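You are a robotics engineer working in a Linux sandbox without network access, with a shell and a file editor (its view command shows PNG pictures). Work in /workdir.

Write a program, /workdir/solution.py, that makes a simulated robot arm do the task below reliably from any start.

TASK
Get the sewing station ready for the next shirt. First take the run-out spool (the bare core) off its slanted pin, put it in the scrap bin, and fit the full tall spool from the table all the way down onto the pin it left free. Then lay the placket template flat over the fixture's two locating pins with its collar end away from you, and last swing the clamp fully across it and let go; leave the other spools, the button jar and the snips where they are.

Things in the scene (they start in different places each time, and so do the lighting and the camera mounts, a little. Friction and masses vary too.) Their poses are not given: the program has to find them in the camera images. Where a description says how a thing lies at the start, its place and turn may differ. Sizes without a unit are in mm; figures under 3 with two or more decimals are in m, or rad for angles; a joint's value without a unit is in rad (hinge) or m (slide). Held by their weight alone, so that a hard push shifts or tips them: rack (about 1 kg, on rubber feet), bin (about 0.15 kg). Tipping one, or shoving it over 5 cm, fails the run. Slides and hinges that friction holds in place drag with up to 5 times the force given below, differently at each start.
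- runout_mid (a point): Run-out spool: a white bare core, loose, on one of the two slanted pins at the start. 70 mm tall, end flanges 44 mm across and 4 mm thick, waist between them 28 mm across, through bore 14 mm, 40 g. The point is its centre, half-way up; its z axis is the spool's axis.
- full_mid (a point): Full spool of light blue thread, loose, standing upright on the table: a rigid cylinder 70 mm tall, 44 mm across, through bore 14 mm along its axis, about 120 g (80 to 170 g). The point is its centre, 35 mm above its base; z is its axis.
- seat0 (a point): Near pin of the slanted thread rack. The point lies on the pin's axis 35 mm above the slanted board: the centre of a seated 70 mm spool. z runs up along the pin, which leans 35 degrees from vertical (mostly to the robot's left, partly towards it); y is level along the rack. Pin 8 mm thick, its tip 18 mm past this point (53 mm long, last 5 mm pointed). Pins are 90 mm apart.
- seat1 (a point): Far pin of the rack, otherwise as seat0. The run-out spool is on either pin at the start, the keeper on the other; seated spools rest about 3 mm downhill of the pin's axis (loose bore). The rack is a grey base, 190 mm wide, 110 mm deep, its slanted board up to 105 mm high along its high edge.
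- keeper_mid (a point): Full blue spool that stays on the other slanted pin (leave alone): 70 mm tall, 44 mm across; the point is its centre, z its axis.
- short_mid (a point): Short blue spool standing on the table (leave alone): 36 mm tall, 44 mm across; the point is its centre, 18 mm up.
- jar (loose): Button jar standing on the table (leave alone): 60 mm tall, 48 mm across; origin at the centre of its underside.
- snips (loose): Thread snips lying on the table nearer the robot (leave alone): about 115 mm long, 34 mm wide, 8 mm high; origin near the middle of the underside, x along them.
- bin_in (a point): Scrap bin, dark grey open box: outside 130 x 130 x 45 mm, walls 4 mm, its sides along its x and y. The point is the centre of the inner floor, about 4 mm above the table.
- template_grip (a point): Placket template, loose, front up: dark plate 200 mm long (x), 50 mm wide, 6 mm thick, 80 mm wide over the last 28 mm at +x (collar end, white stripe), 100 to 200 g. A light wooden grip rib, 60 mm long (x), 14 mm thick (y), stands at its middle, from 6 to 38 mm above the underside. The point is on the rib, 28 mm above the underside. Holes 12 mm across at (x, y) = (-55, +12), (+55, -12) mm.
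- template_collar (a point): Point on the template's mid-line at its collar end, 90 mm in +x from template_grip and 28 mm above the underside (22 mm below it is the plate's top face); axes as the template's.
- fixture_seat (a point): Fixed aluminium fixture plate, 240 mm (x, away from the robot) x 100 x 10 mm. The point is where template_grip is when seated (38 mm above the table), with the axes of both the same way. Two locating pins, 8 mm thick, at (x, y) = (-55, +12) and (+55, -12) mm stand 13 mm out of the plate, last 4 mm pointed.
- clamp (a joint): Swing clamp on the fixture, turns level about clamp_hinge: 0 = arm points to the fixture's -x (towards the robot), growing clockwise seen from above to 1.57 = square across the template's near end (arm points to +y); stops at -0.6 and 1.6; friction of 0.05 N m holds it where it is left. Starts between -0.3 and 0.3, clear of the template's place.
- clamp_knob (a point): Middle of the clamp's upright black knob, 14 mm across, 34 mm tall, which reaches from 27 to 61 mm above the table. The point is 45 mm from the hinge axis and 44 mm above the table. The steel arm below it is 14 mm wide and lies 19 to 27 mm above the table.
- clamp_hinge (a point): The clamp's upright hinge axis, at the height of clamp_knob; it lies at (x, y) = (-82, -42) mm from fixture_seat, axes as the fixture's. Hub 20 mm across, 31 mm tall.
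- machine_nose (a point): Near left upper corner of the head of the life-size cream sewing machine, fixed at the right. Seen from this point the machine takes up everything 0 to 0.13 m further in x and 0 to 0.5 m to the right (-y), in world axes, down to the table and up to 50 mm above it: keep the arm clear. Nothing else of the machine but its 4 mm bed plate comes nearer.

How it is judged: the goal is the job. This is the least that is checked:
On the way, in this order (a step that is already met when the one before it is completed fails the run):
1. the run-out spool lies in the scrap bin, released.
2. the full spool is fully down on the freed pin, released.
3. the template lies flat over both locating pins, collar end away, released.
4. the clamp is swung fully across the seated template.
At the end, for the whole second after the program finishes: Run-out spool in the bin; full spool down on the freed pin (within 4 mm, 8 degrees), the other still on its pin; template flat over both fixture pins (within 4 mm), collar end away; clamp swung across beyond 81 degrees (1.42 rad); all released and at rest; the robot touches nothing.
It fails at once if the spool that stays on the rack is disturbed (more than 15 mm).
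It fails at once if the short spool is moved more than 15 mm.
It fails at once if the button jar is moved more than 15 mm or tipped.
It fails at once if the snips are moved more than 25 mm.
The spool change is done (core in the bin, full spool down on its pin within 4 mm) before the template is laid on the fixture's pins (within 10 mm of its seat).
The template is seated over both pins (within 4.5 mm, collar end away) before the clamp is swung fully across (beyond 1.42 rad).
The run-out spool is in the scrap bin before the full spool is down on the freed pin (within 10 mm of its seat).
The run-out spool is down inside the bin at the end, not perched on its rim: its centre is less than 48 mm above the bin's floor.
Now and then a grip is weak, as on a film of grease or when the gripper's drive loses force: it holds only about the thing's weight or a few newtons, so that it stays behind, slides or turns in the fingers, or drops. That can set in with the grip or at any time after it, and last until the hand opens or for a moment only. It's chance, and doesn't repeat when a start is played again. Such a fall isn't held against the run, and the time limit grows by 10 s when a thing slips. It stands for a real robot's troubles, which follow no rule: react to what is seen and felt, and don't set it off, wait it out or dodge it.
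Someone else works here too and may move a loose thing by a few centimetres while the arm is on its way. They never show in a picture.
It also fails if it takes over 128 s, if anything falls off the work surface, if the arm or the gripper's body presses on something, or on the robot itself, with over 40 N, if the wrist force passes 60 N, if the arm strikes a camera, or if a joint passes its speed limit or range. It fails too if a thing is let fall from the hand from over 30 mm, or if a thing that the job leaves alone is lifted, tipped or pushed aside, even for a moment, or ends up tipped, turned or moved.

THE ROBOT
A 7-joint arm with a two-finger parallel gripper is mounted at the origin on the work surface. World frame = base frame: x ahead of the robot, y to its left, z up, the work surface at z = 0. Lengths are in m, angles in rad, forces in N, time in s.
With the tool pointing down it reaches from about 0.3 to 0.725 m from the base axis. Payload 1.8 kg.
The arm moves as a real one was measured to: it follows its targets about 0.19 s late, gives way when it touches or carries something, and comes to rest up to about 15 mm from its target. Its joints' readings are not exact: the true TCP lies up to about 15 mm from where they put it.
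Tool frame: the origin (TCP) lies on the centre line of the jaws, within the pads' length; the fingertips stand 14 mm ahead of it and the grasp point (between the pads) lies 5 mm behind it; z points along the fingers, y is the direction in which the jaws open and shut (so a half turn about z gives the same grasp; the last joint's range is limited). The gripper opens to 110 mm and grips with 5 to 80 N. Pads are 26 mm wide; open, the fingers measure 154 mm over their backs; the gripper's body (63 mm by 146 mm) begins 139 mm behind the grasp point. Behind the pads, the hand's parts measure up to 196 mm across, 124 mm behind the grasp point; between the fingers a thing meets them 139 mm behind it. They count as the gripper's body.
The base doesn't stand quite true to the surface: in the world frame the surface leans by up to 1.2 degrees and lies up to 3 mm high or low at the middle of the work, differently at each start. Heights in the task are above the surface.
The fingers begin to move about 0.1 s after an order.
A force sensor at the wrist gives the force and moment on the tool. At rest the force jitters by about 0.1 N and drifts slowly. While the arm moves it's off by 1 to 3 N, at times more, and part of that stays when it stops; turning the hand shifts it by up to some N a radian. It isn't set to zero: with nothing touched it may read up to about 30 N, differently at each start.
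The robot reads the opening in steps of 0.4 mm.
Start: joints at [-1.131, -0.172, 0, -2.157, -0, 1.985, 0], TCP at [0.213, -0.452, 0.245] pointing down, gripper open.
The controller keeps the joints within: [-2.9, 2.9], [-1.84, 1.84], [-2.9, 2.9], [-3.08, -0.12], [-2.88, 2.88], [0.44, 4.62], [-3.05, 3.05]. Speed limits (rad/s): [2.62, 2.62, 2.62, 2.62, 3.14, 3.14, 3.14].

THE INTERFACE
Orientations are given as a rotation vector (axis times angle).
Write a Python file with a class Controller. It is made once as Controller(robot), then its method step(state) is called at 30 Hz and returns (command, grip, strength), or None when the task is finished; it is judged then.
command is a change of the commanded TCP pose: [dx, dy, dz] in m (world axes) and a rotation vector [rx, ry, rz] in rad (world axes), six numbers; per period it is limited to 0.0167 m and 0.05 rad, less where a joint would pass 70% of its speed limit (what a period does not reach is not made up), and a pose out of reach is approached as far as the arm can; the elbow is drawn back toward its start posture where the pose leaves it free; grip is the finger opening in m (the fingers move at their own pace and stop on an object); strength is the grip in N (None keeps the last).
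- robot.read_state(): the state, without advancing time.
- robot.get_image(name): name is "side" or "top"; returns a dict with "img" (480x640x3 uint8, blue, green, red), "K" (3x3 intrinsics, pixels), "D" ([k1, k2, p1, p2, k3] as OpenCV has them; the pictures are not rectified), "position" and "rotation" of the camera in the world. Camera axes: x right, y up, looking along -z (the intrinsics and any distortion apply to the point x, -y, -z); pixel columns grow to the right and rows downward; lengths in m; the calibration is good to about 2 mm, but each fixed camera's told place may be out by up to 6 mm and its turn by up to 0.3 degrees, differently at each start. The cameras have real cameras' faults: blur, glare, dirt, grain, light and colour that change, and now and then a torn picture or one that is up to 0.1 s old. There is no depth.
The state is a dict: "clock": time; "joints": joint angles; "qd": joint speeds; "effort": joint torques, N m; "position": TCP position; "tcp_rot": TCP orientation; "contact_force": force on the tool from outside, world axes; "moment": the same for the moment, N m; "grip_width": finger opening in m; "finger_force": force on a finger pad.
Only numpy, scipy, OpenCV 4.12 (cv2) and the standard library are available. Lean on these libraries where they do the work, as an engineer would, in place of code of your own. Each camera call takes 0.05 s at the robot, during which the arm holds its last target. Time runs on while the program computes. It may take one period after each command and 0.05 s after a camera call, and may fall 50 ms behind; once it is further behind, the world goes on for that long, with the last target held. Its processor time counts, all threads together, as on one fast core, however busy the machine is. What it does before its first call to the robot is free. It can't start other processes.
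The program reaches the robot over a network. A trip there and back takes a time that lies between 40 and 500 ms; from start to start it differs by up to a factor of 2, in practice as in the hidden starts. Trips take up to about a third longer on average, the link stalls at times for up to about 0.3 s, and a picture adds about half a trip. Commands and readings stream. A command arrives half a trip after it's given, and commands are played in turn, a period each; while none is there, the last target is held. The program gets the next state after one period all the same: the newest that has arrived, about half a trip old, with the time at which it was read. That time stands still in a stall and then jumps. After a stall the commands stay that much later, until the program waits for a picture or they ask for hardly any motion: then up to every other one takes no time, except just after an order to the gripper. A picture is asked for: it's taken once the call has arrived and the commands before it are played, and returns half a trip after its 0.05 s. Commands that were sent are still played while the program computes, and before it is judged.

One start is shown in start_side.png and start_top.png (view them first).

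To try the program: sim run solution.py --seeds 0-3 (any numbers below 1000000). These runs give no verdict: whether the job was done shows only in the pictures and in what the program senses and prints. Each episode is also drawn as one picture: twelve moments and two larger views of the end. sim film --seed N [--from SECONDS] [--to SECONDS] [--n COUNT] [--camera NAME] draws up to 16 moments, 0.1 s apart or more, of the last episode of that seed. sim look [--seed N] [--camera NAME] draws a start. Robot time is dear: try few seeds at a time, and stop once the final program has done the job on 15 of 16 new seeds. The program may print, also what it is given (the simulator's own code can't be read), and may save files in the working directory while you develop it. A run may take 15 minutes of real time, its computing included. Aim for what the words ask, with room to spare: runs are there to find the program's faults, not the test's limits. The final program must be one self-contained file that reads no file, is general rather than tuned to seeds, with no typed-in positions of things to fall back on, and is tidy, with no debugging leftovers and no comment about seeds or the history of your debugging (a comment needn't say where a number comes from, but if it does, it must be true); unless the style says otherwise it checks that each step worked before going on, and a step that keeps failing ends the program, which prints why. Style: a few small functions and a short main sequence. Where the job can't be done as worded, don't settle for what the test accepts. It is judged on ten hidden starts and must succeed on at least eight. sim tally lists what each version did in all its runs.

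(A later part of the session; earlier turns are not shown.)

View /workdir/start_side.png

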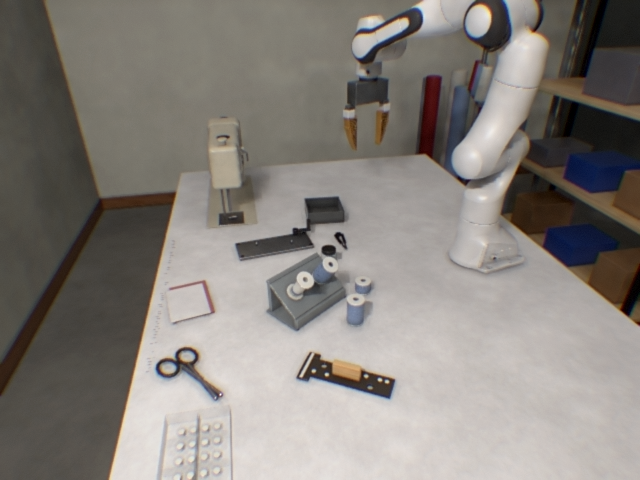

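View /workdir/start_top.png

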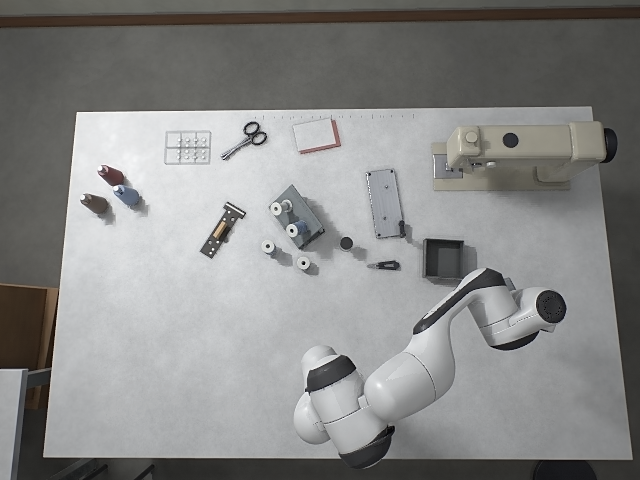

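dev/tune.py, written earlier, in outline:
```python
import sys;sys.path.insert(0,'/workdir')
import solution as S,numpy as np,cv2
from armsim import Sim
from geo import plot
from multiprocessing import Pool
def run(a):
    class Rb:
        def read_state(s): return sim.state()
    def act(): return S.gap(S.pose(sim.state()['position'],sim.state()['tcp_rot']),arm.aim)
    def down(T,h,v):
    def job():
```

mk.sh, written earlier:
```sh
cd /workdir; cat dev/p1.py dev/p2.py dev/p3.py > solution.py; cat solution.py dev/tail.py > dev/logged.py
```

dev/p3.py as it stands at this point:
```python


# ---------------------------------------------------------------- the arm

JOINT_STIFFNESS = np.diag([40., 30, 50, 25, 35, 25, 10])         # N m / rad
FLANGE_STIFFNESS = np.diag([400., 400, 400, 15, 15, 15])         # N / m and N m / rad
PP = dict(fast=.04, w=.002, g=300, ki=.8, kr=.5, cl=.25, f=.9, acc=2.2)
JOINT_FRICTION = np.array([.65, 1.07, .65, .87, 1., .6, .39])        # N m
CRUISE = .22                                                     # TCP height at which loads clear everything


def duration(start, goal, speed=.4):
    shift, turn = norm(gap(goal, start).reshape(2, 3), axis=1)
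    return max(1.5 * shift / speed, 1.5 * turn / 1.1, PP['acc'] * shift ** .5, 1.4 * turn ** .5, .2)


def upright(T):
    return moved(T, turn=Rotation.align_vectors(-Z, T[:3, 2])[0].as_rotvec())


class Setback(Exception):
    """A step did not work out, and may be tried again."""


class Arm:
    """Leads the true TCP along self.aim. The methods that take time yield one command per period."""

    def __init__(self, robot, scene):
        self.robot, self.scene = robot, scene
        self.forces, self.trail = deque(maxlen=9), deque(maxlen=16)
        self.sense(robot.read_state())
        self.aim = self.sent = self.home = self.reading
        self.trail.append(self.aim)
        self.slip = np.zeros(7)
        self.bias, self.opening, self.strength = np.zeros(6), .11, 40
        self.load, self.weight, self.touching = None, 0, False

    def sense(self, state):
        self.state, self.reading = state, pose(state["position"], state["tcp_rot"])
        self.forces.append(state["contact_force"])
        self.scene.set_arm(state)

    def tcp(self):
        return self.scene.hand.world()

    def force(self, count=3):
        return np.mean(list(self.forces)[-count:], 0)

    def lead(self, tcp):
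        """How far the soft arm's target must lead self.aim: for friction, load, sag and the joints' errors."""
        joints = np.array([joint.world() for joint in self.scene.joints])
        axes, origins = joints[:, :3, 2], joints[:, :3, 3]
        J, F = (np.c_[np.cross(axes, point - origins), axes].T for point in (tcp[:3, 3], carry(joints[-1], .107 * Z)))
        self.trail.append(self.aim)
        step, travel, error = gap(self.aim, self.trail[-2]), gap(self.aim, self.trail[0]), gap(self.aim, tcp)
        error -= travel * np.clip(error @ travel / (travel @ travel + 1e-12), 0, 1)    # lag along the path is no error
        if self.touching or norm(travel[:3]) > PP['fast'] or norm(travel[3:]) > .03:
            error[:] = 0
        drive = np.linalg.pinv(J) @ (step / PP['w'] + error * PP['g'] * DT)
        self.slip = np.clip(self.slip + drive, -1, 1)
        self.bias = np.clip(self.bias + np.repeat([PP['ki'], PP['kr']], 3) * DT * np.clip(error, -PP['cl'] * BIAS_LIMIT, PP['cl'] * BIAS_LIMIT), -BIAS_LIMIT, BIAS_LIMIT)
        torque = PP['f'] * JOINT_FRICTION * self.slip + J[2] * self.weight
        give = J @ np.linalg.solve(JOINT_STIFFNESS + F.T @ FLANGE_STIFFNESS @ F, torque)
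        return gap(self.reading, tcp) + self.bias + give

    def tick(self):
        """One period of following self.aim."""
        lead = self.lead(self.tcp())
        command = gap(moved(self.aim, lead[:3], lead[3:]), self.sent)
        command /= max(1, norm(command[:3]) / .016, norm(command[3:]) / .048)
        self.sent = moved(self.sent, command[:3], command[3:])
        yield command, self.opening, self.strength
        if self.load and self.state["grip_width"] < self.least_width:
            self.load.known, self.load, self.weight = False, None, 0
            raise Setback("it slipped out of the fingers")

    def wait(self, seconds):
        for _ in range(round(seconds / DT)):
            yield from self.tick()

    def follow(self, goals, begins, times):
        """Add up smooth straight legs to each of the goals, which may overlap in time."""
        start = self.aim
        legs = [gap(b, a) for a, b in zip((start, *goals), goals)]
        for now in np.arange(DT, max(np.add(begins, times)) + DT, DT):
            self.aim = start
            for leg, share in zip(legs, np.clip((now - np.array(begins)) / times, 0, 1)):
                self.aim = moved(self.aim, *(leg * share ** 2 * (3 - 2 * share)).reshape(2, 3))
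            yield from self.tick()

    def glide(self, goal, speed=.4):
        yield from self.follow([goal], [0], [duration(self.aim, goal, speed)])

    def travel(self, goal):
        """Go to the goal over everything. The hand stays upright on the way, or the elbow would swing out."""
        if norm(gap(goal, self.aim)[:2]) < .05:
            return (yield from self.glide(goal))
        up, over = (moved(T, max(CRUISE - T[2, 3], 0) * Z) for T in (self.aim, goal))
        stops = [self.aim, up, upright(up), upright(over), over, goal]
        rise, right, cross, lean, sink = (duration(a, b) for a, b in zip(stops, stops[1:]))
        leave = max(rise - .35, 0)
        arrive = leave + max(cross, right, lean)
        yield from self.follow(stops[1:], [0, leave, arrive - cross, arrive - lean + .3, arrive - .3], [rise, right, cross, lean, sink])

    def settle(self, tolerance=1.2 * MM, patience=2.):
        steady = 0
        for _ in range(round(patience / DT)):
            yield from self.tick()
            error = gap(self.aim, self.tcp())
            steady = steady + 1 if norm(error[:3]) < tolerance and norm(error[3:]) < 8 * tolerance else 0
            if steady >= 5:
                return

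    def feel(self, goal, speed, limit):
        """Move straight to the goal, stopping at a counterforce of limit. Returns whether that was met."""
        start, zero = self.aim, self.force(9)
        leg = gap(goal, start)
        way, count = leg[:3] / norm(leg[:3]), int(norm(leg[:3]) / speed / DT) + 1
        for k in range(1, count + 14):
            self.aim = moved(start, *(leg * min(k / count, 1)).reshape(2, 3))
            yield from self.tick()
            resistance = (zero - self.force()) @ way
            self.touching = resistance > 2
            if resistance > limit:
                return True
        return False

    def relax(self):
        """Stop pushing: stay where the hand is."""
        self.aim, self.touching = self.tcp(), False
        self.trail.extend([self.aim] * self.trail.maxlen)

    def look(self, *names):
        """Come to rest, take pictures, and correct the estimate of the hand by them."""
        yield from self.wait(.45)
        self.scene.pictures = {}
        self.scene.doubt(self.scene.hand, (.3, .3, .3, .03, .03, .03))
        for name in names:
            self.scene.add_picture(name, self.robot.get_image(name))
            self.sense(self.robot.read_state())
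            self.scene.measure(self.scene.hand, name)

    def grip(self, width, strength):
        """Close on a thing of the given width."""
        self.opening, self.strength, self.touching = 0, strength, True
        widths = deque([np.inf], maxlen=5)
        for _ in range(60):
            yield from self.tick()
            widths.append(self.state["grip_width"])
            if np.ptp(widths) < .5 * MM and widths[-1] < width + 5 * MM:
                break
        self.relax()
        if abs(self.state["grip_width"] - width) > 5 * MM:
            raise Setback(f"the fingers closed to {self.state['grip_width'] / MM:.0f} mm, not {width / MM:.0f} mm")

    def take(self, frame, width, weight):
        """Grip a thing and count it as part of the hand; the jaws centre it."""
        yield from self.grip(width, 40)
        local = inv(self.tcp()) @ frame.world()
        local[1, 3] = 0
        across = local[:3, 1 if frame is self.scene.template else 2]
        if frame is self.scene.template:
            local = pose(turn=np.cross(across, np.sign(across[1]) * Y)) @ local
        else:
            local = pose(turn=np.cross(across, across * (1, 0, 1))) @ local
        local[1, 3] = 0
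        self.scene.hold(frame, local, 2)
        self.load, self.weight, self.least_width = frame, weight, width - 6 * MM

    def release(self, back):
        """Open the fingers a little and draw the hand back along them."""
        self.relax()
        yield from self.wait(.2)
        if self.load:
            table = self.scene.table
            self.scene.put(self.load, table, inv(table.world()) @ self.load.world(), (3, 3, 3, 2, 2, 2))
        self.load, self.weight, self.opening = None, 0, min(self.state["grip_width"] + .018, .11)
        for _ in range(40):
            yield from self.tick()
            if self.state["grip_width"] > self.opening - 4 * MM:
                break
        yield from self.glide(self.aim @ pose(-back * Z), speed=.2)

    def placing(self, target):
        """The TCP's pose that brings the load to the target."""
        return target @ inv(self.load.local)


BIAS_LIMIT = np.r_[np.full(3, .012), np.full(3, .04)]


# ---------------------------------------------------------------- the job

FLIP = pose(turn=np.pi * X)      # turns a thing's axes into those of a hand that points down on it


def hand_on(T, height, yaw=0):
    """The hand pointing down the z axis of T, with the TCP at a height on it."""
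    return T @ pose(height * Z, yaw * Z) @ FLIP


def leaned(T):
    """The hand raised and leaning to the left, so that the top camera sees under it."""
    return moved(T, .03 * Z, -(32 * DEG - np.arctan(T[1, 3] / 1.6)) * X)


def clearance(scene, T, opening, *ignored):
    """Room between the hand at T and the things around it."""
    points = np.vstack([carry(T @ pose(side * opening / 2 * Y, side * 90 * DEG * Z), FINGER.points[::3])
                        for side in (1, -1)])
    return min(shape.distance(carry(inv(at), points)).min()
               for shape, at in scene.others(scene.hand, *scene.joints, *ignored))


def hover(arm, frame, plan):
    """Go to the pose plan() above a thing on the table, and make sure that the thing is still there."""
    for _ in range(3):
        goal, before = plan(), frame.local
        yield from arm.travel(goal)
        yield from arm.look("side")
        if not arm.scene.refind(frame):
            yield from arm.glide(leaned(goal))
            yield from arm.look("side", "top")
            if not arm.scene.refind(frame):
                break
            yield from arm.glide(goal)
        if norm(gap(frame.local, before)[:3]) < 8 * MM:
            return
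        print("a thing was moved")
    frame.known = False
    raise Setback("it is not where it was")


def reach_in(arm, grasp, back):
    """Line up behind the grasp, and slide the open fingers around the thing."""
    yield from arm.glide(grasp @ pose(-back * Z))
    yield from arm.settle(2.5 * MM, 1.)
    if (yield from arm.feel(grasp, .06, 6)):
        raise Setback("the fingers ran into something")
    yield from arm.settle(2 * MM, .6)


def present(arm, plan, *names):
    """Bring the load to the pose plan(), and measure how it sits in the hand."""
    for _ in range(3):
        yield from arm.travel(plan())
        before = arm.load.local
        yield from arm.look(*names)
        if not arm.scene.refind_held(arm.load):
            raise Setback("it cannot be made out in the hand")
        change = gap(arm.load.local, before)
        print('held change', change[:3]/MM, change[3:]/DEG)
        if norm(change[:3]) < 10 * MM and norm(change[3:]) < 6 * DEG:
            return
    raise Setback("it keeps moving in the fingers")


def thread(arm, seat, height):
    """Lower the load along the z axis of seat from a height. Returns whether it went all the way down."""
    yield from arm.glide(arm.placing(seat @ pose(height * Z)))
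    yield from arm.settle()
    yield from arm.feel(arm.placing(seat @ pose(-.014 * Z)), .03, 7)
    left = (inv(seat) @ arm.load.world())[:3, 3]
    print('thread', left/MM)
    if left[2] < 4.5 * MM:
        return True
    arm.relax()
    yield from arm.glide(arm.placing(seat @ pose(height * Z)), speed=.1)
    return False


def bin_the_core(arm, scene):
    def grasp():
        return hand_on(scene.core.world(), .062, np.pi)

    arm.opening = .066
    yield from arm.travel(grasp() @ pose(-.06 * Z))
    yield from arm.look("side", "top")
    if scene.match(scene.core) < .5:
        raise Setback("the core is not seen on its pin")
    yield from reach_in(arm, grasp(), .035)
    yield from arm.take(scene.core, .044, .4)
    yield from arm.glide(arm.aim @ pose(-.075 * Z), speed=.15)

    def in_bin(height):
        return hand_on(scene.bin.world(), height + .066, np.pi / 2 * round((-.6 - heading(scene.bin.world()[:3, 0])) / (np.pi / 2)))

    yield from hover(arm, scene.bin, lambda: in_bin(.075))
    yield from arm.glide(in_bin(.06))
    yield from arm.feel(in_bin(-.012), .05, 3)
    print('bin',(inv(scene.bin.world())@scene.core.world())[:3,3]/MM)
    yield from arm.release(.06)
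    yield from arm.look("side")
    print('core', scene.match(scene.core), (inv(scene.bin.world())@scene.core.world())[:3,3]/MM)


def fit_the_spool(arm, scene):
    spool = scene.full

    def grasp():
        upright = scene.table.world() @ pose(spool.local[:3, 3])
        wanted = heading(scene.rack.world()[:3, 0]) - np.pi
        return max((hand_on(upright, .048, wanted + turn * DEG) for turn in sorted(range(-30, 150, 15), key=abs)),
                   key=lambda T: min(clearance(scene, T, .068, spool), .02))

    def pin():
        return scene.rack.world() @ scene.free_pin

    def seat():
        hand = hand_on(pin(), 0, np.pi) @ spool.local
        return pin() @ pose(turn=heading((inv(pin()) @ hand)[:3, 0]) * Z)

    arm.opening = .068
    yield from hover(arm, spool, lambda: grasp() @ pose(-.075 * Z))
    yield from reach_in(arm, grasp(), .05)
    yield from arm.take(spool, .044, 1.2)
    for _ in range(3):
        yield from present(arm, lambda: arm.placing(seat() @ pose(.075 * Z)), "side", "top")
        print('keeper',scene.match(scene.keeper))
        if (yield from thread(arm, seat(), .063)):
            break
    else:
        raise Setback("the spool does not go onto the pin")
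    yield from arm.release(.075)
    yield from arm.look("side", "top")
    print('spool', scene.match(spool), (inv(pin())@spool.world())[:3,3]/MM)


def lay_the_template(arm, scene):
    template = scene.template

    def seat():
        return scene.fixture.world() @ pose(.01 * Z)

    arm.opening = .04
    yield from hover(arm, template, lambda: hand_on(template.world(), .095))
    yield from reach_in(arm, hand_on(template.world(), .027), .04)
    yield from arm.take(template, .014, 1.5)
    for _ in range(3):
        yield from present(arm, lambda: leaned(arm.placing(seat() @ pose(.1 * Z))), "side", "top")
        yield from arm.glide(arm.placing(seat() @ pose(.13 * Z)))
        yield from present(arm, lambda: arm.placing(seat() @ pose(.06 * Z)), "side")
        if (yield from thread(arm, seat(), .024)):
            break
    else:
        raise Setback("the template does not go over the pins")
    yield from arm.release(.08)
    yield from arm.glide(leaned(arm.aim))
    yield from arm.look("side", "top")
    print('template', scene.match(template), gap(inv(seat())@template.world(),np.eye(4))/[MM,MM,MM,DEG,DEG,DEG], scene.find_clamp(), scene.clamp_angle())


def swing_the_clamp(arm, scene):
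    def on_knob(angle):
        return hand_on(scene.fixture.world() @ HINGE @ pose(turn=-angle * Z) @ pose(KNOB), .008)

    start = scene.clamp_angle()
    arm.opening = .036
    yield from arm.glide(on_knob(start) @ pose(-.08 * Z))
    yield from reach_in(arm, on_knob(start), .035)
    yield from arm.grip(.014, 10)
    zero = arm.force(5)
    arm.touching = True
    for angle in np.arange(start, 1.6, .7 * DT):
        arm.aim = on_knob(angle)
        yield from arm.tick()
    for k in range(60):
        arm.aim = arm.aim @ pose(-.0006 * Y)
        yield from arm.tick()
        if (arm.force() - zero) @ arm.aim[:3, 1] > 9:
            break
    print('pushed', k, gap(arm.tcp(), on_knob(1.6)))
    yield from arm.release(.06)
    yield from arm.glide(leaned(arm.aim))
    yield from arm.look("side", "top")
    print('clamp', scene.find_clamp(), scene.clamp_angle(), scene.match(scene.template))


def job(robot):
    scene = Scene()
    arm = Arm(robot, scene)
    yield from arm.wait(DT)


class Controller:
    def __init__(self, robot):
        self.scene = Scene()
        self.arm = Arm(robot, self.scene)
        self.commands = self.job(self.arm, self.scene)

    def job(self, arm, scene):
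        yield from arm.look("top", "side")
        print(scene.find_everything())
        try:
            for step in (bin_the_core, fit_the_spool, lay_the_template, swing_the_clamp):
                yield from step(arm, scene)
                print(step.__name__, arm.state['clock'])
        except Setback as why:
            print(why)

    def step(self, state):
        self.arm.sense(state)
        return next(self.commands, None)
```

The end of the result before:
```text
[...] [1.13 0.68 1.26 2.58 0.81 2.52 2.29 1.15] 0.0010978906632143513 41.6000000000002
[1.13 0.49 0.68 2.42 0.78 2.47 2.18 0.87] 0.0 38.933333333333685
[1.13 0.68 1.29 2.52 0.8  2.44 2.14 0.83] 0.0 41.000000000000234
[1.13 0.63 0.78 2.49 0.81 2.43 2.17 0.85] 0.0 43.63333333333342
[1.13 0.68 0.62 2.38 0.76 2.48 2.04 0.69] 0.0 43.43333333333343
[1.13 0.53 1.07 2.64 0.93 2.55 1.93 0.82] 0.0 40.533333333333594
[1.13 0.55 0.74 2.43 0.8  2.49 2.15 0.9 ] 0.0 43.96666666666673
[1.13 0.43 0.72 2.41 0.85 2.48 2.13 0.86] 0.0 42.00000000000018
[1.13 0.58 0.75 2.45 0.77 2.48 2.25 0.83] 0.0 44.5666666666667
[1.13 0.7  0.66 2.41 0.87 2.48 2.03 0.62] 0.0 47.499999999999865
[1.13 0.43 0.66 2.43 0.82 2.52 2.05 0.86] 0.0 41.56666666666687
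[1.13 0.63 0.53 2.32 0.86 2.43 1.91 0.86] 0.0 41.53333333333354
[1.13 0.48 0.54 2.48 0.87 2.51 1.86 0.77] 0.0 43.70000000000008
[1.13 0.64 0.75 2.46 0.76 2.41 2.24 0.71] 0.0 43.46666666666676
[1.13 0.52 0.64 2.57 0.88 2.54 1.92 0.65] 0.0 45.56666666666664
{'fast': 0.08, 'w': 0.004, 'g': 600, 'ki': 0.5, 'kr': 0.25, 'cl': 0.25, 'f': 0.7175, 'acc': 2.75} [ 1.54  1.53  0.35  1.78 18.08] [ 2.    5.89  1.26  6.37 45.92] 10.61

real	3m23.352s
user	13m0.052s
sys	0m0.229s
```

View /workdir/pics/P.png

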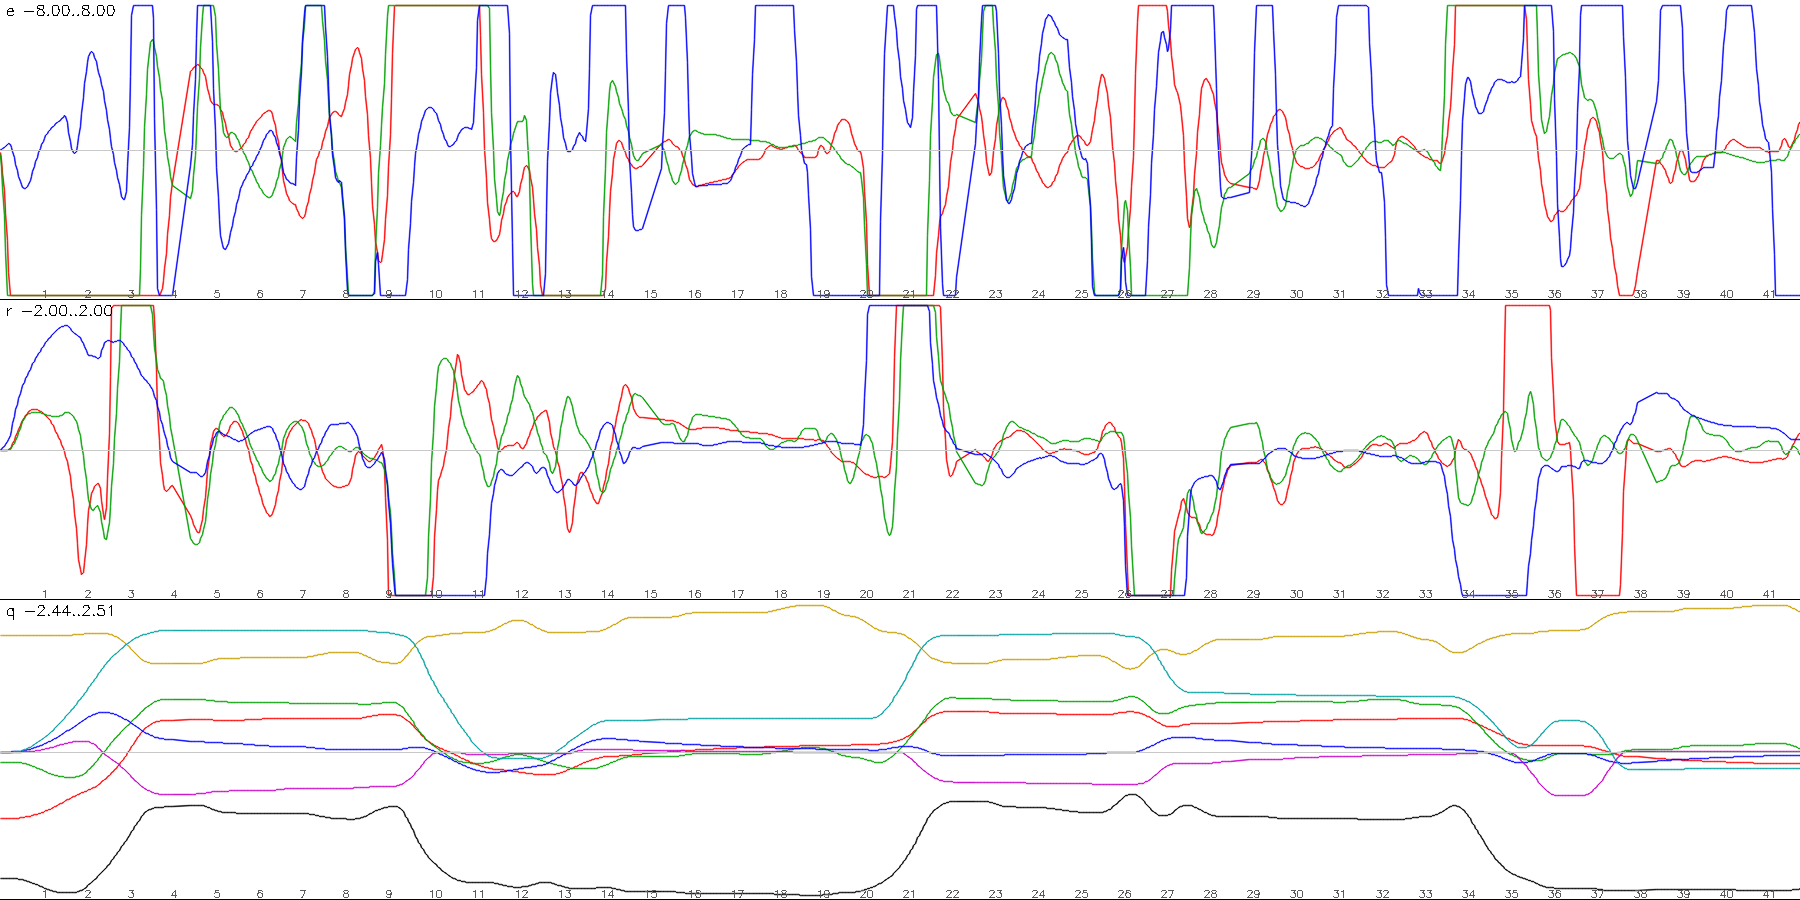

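```bash
cd /workdir; python3 - <<'E'
s=open('dev/p3.py').read()
s=s.replace("PP = dict(fast=.04, w=.002, g=300, ki=.8, kr=.5, cl=.25, f=.9, acc=2.2)","PP = dict(fast=.08, w=.004, g=600, ki=.5, kr=.25, cl=.25, f=.72, acc=2.5, d=0, per=2, leak=0, al=0)")
s=s.replace("self.slip = np.clip(self.slip + drive, -1, 1)","self.slip = np.clip(self.slip * (1 - PP['leak']) + drive, -1, 1)\n        self.n = getattr(self, 'n', 0) + 1")
s=s.replace("torque = PP['f'] * JOINT_FRICTION * self.slip +","torque = JOINT_FRICTION * (PP['f'] * self.slip + PP['d'] * (self.n // PP['per'] % 2 * 2 - 1) * np.array([1,1,1,1,1,1,1] if not PP['al'] else [1,1,1,1,-1,1,1])) +")
open('dev/p3.py','w').write(s)
E
sh dev/mk.sh; cat > dev/tune2.py <<'E'
import tune,sys
from tune import *
if __name__=='__main__':
    tune.pool=Pool(4);b=dict(S.PP)
    for k in eval(sys.argv[1]): ev({**b,**k},show=k.get('show',0))
E
OMP_NUM_THREADS=1 python3 dev/tune2.py "[dict(d=d,per=p,f=f,g=g,leak=l,ki=ki,kr=ki/2) for d,p,f,g,l,ki in ((.3,2,.7,600,0,.5),(.5,3,.5,600,0,.5),(1,2,0,0,0,.8),(1,3,0,0,0,.8),(1,3,.7,0,.2,.8),(.7,3,.7,600,.1,.8),(.7,4,.7,600,.1,.8),(0,2,.9,1500,.15,.6),(0,2,.9,3000,.4,.6),(0,2,1,1000,.15,.6),(0,2,1,500,.08,.6))]"
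```

```text
{'fast': 0.08, 'w': 0.004, 'g': 600, 'ki': 0.5, 'kr': 0.25, 'cl': 0.25, 'f': 0.7, 'acc': 2.5, 'd': 0.3, 'per': 2, 'leak': 0, 'al': 0} [ 1.38  1.86  0.37  1.86 21.77] [ 2.    5.36  1.08  5.06 51.03] 10.96
{'fast': 0.08, 'w': 0.004, 'g': 600, 'ki': 0.5, 'kr': 0.25, 'cl': 0.25, 'f': 0.5, 'acc': 2.5, 'd': 0.5, 'per': 3, 'leak': 0, 'al': 0} [ 1.36  3.21  0.47  2.36 24.13] [ 2.   14.25  1.81  9.75 55.31] 13.52
{'fast': 0.08, 'w': 0.004, 'g': 0, 'ki': 0.8, 'kr': 0.4, 'cl': 0.25, 'f': 0, 'acc': 2.5, 'd': 1, 'per': 2, 'leak': 0, 'al': 0} [ 1.72  6.76  0.84  6.1  25.25] [ 2.   29.35  2.86 28.43 65.48] 22.42
{'fast': 0.08, 'w': 0.004, 'g': 0, 'ki': 0.8, 'kr': 0.4, 'cl': 0.25, 'f': 0, 'acc': 2.5, 'd': 1, 'per': 3, 'leak': 0, 'al': 0} [ 1.58  5.58  0.72  4.26 29.84] [ 2.   24.1   2.73 21.92 68.8 ] 19.26
{'fast': 0.08, 'w': 0.004, 'g': 0, 'ki': 0.8, 'kr': 0.4, 'cl': 0.25, 'f': 0.7, 'acc': 2.5, 'd': 1, 'per': 3, 'leak': 0.2, 'al': 0} [ 1.57  5.37  0.62  4.37 30.59] [ 2.   21.7   3.42 20.16 65.38] 18.94
{'fast': 0.08, 'w': 0.004, 'g': 600, 'ki': 0.8, 'kr': 0.4, 'cl': 0.25, 'f': 0.7, 'acc': 2.5, 'd': 0.7, 'per': 3, 'leak': 0.1, 'al': 0} [ 1.44  4.41  0.55  3.47 26.9 ] [ 2.   26.86  2.42 23.17 57.21] 16.44
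{'fast': 0.08, 'w': 0.004, 'g': 600, 'ki': 0.8, 'kr': 0.4, 'cl': 0.25, 'f': 0.7, 'acc': 2.5, 'd': 0.7, 'per': 4, 'leak': 0.1, 'al': 0} [ 1.37  4.17  0.53  2.67 27.66] [ 2.   16.6   1.51 14.1  53.33] 15.44
{'fast': 0.08, 'w': 0.004, 'g': 1500, 'ki': 0.6, 'kr': 0.3, 'cl': 0.25, 'f': 0.9, 'acc': 2.5, 'd': 0, 'per': 2, 'leak': 0.15, 'al': 0} [ 1.4   1.64  0.33  2.04 27.22] [ 2.    4.64  0.97  6.07 50.16] 11.02
{'fast': 0.08, 'w': 0.004, 'g': 3000, 'ki': 0.6, 'kr': 0.3, 'cl': 0.25, 'f': 0.9, 'acc': 2.5, 'd': 0, 'per': 2, 'leak': 0.4, 'al': 0} [ 1.4   1.91  0.36  2.2  27.33] [ 2.    4.46  1.04  5.71 50.98] 11.57
{'fast': 0.08, 'w': 0.004, 'g': 1000, 'ki': 0.6, 'kr': 0.3, 'cl': 0.25, 'f': 1, 'acc': 2.5, 'd': 0, 'per': 2, 'leak': 0.15, 'al': 0} [ 1.44  1.82  0.38  2.23 27.37] [ 2.    4.01  1.01  6.42 50.9 ] 11.53
{'fast': 0.08, 'w': 0.004, 'g': 500, 'ki': 0.6, 'kr': 0.3, 'cl': 0.25, 'f': 1, 'acc': 2.5, 'd': 0, 'per': 2, 'leak': 0.08, 'al': 0} [ 1.51  1.78  0.37  2.02 24.37] [ 2.    3.93  0.94  5.72 48.47] 11.27
```

```bash
cd /workdir; cp dev/p3.py dev/p3_old.py; python3 - <<'E'
s=open('dev/p3.py').read()
a=s.index('    def lead(');b=s.index('        yield command, self.opening')
s=s[:a]+'''    def tick(self):
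        """One period of following self.aim."""
        tcp, twin = self.tcp(), self.twin
        self.past.append(twin.tcp)
        self.trail.append(self.aim)
        delayed = self.past[0]
        travel = gap(twin.tcp, delayed)
        if not self.touching and norm(travel[:3]) < PP['fast'] and norm(travel[3:]) < .05:
            error = gap(delayed, self.reading) - self.bias
            error -= travel * np.clip(error @ travel / (travel @ travel + 1e-12), -PP['al'], PP['al'])
            self.bias += PP['ki'] * DT * error
        goal = moved(self.aim, *(gap(self.reading, tcp) + self.bias).reshape(2, 3))
        command = twin.command(goal, gap(self.aim, self.trail[-2]) / DT, self.weight)
'''+s[b:]
s=s.replace("class Arm:",'''class Twin:
    """A model of the soft, sticky arm without the network's delay, so that it can be steered tightly."""

    def __init__(self, joints):
        self.q, self.target, self.speed, self.tcp = joints.copy(), joints.copy(), np.zeros(7), pose()
        self.tcp = self.kinematics(joints)[0]

    @staticmethod
    def kinematics(q):
        """The TCP's pose, and the Jacobians of the TCP, the flange, the wrist and the elbow."""
        links = np.array(list(itertools.accumulate((T @ pose(turn=a * Z) for T, a in zip(LINK_POSES, q)), np.matmul)))
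        axes, origins, tcp = links[:, :3, 2], links[:, :3, 3], links[-1] @ TOOL
        points = ((tcp[:3, 3], 7), (origins[6] + .107 * axes[6], 7), (origins[4], 5), (origins[3], 4))
        return tcp, *(np.c_[np.cross(axes, point - origins), axes].T * (np.arange(7) < n) for point, n in points)

    def command(self, goal, velocity, weight):
        sent, J = self.kinematics(self.target)[:2]
        _, T, F, W, E = self.kinematics(self.q)
        K = JOINT_STIFFNESS + F.T @ FLANGE_STIFFNESS @ F
        D = np.diag([4., 6, 5, 5, 3, 2, 1]) + F.T @ np.diag([37., 37, 37, 2, 2, 2]) @ F
        M = .11 * np.eye(7) + 2.5 * F[:3].T @ F[:3] + 4.5 * W[:3].T @ W[:3] + 6.5 * E[:3].T @ E[:3]
        inverse = np.linalg.pinv(J)
        drift = -.025 * self.target[2] * (np.eye(7) - inverse @ J)[2]
        wanted = np.linalg.pinv(T) @ (gap(goal, self.tcp) * PP['kp']) + drift / DT
        torque = M @ (wanted - self.speed) * PP['kv'] + D @ wanted + JOINT_FRICTION * np.tanh(wanted / PP['eps']) + T[2] * weight
        lead = T @ np.linalg.solve(K, torque)
        command = gap(moved(self.tcp, lead[:3], lead[3:]), sent) * PP['sm']
        change = inverse @ command + drift
        command /= max(1, norm(command[:3]) / .016, norm(command[3:]) / .048, abs(change).max() / .05)
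        self.target += inverse @ command + drift
        self.target += inverse @ gap(moved(sent, command[:3], command[3:]), self.kinematics(self.target)[0])
        A, h = M + DT / 2 * D, DT / 2
        for _ in range(2):
            push = M @ self.speed + h * (K @ (self.target - self.q) - T[2] * weight)
            for j in list(range(7)) * 8:
                rest = push[j] - A[j] @ self.speed + A[j, j] * self.speed[j]
                self.speed[j] = np.sign(rest) * max(abs(rest) - h * JOINT_FRICTION[j], 0) / A[j, j]
            self.q += h * self.speed
        self.tcp = self.kinematics(self.q)[0]
        return command


class Arm:''')
s=s.replace("        self.slip = np.zeros(7)\n","        self.twin, self.past = Twin(self.state['joints']), deque(maxlen=int(PP['dl']))\n")
s=s.replace("PP = dict(fast=.08, w=.004, g=600, ki=.5, kr=.25, cl=.25, f=.72, acc=2.5, d=0, per=2, leak=0, al=0)","PP = dict(fast=.03, ki=2., al=.4, kp=7., kv=12., eps=.004, sm=.7, dl=10, acc=2.5)")
open('dev/p3.py','w').write(s)
E
sh dev/mk.sh; OMP_NUM_THREADS=1 python3 dev/tune2.py "[dict(kp=5),dict(kp=10),dict(kv=6),dict(kv=20),dict(ki=1),dict(ki=3.5),dict(eps=.01),dict(eps=.002),dict(sm=1),dict(sm=.4),dict(al=0),dict(fast=.015),dict(show=1)]"
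```

View /workdir/pics/P.png

```text
{'fast': 0.03, 'ki': 2.0, 'al': 0.4, 'kp': 5, 'kv': 12.0, 'eps': 0.004, 'sm': 0.7, 'dl': 10, 'acc': 2.5} [ 1.05  0.51  0.13  1.78 13.65] [ 2.    1.59  0.28  3.28 27.01] 7.73
{'fast': 0.03, 'ki': 2.0, 'al': 0.4, 'kp': 10, 'kv': 12.0, 'eps': 0.004, 'sm': 0.7, 'dl': 10, 'acc': 2.5} [0.66 0.56 0.13 0.64 6.47] [ 2.    1.21  0.26  1.83 30.64] 6.06
{'fast': 0.03, 'ki': 2.0, 'al': 0.4, 'kp': 7.0, 'kv': 6, 'eps': 0.004, 'sm': 0.7, 'dl': 10, 'acc': 2.5} [0.77 0.56 0.12 0.67 6.1 ] [ 2.    1.78  0.24  1.55 18.6 ] 6.23
{'fast': 0.03, 'ki': 2.0, 'al': 0.4, 'kp': 7.0, 'kv': 20, 'eps': 0.004, 'sm': 0.7, 'dl': 10, 'acc': 2.5} [0.77 0.45 0.11 0.92 8.14] [ 1.7   1.45  0.25  2.06 27.51] 6.33
{'fast': 0.03, 'ki': 1, 'al': 0.4, 'kp': 7.0, 'kv': 12.0, 'eps': 0.004, 'sm': 0.7, 'dl': 10, 'acc': 2.5} [0.78 0.61 0.13 0.79 4.16] [ 2.    1.35  0.26  1.47 13.73] 6.32
{'fast': 0.03, 'ki': 3.5, 'al': 0.4, 'kp': 7.0, 'kv': 12.0, 'eps': 0.004, 'sm': 0.7, 'dl': 10, 'acc': 2.5} [0.64 0.45 0.12 0.67 5.7 ] [ 1.6   1.2   0.23  2.02 32.52] 5.86
{'fast': 0.03, 'ki': 2.0, 'al': 0.4, 'kp': 7.0, 'kv': 12.0, 'eps': 0.01, 'sm': 0.7, 'dl': 10, 'acc': 2.5} [0.77 0.55 0.12 0.84 4.07] [ 2.    1.31  0.24  1.99 21.12] 6.23
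{'fast': 0.03, 'ki': 2.0, 'al': 0.4, 'kp': 7.0, 'kv': 12.0, 'eps': 0.002, 'sm': 0.7, 'dl': 10, 'acc': 2.5} [0.72 0.51 0.12 0.78 5.38] [ 2.    1.39  0.23  1.74 21.33] 6.11
{'fast': 0.03, 'ki': 2.0, 'al': 0.4, 'kp': 7.0, 'kv': 12.0, 'eps': 0.004, 'sm': 1, 'dl': 10, 'acc': 2.5} [0.73 0.47 0.11 0.75 4.22] [ 2.    1.27  0.22  1.72 21.04] 5.98
{'fast': 0.03, 'ki': 2.0, 'al': 0.4, 'kp': 7.0, 'kv': 12.0, 'eps': 0.004, 'sm': 0.4, 'dl': 10, 'acc': 2.5} [0.76 0.59 0.14 0.81 7.8 ] [ 1.87  1.54  0.4   1.88 16.07] 6.46
{'fast': 0.03, 'ki': 2.0, 'al': 0, 'kp': 7.0, 'kv': 12.0, 'eps': 0.004, 'sm': 0.7, 'dl': 10, 'acc': 2.5} [0.81 0.51 0.12 1.49 7.56] [ 1.77  1.45  0.25  4.66 33.82] 6.86
{'fast': 0.015, 'ki': 2.0, 'al': 0.4, 'kp': 7.0, 'kv': 12.0, 'eps': 0.004, 'sm': 0.7, 'dl': 10, 'acc': 2.5} [0.8  0.54 0.12 0.85 4.19] [2.   1.36 0.25 1.99 7.78] 6.26
[1.13 0.96 0.65 2.44 0.74 2.51 2.09 0.89] 0.0 36.46666666666716
[1.13 0.69 1.12 2.59 0.76 2.52 2.25 0.71] 0.0 35.933333333333856
[1.13 0.48 0.66 2.43 0.76 2.47 2.15 0.69] 0.0 34.6000000000006
[1.13 0.68 1.12 2.53 0.81 2.44 2.15 0.69] 0.0 36.3000000000005
[1.13 0.63 0.75 2.5  0.78 2.43 2.14 0.69] 0.0 37.83333333333375
[1.13 0.68 0.6  2.39 0.75 2.48 2.02 0.77] 0.0 37.23333333333378
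[1.13 0.54 1.06 2.63 0.93 2.55 1.94 0.69] 0.0 37.73333333333375
[1.13 0.55 0.71 2.44 0.78 2.5  2.12 0.69] 0.0 38.933333333333685
{'fast': 0.03, 'ki': 2.0, 'al': 0.4, 'kp': 7.0, 'kv': 12.0, 'eps': 0.004, 'sm': 0.7, 'dl': 10, 'acc': 2.5, 'show': 1} [0.7  0.5  0.11 0.76 4.83] [ 2.    1.35  0.23  1.62 21.27] 6.03
```

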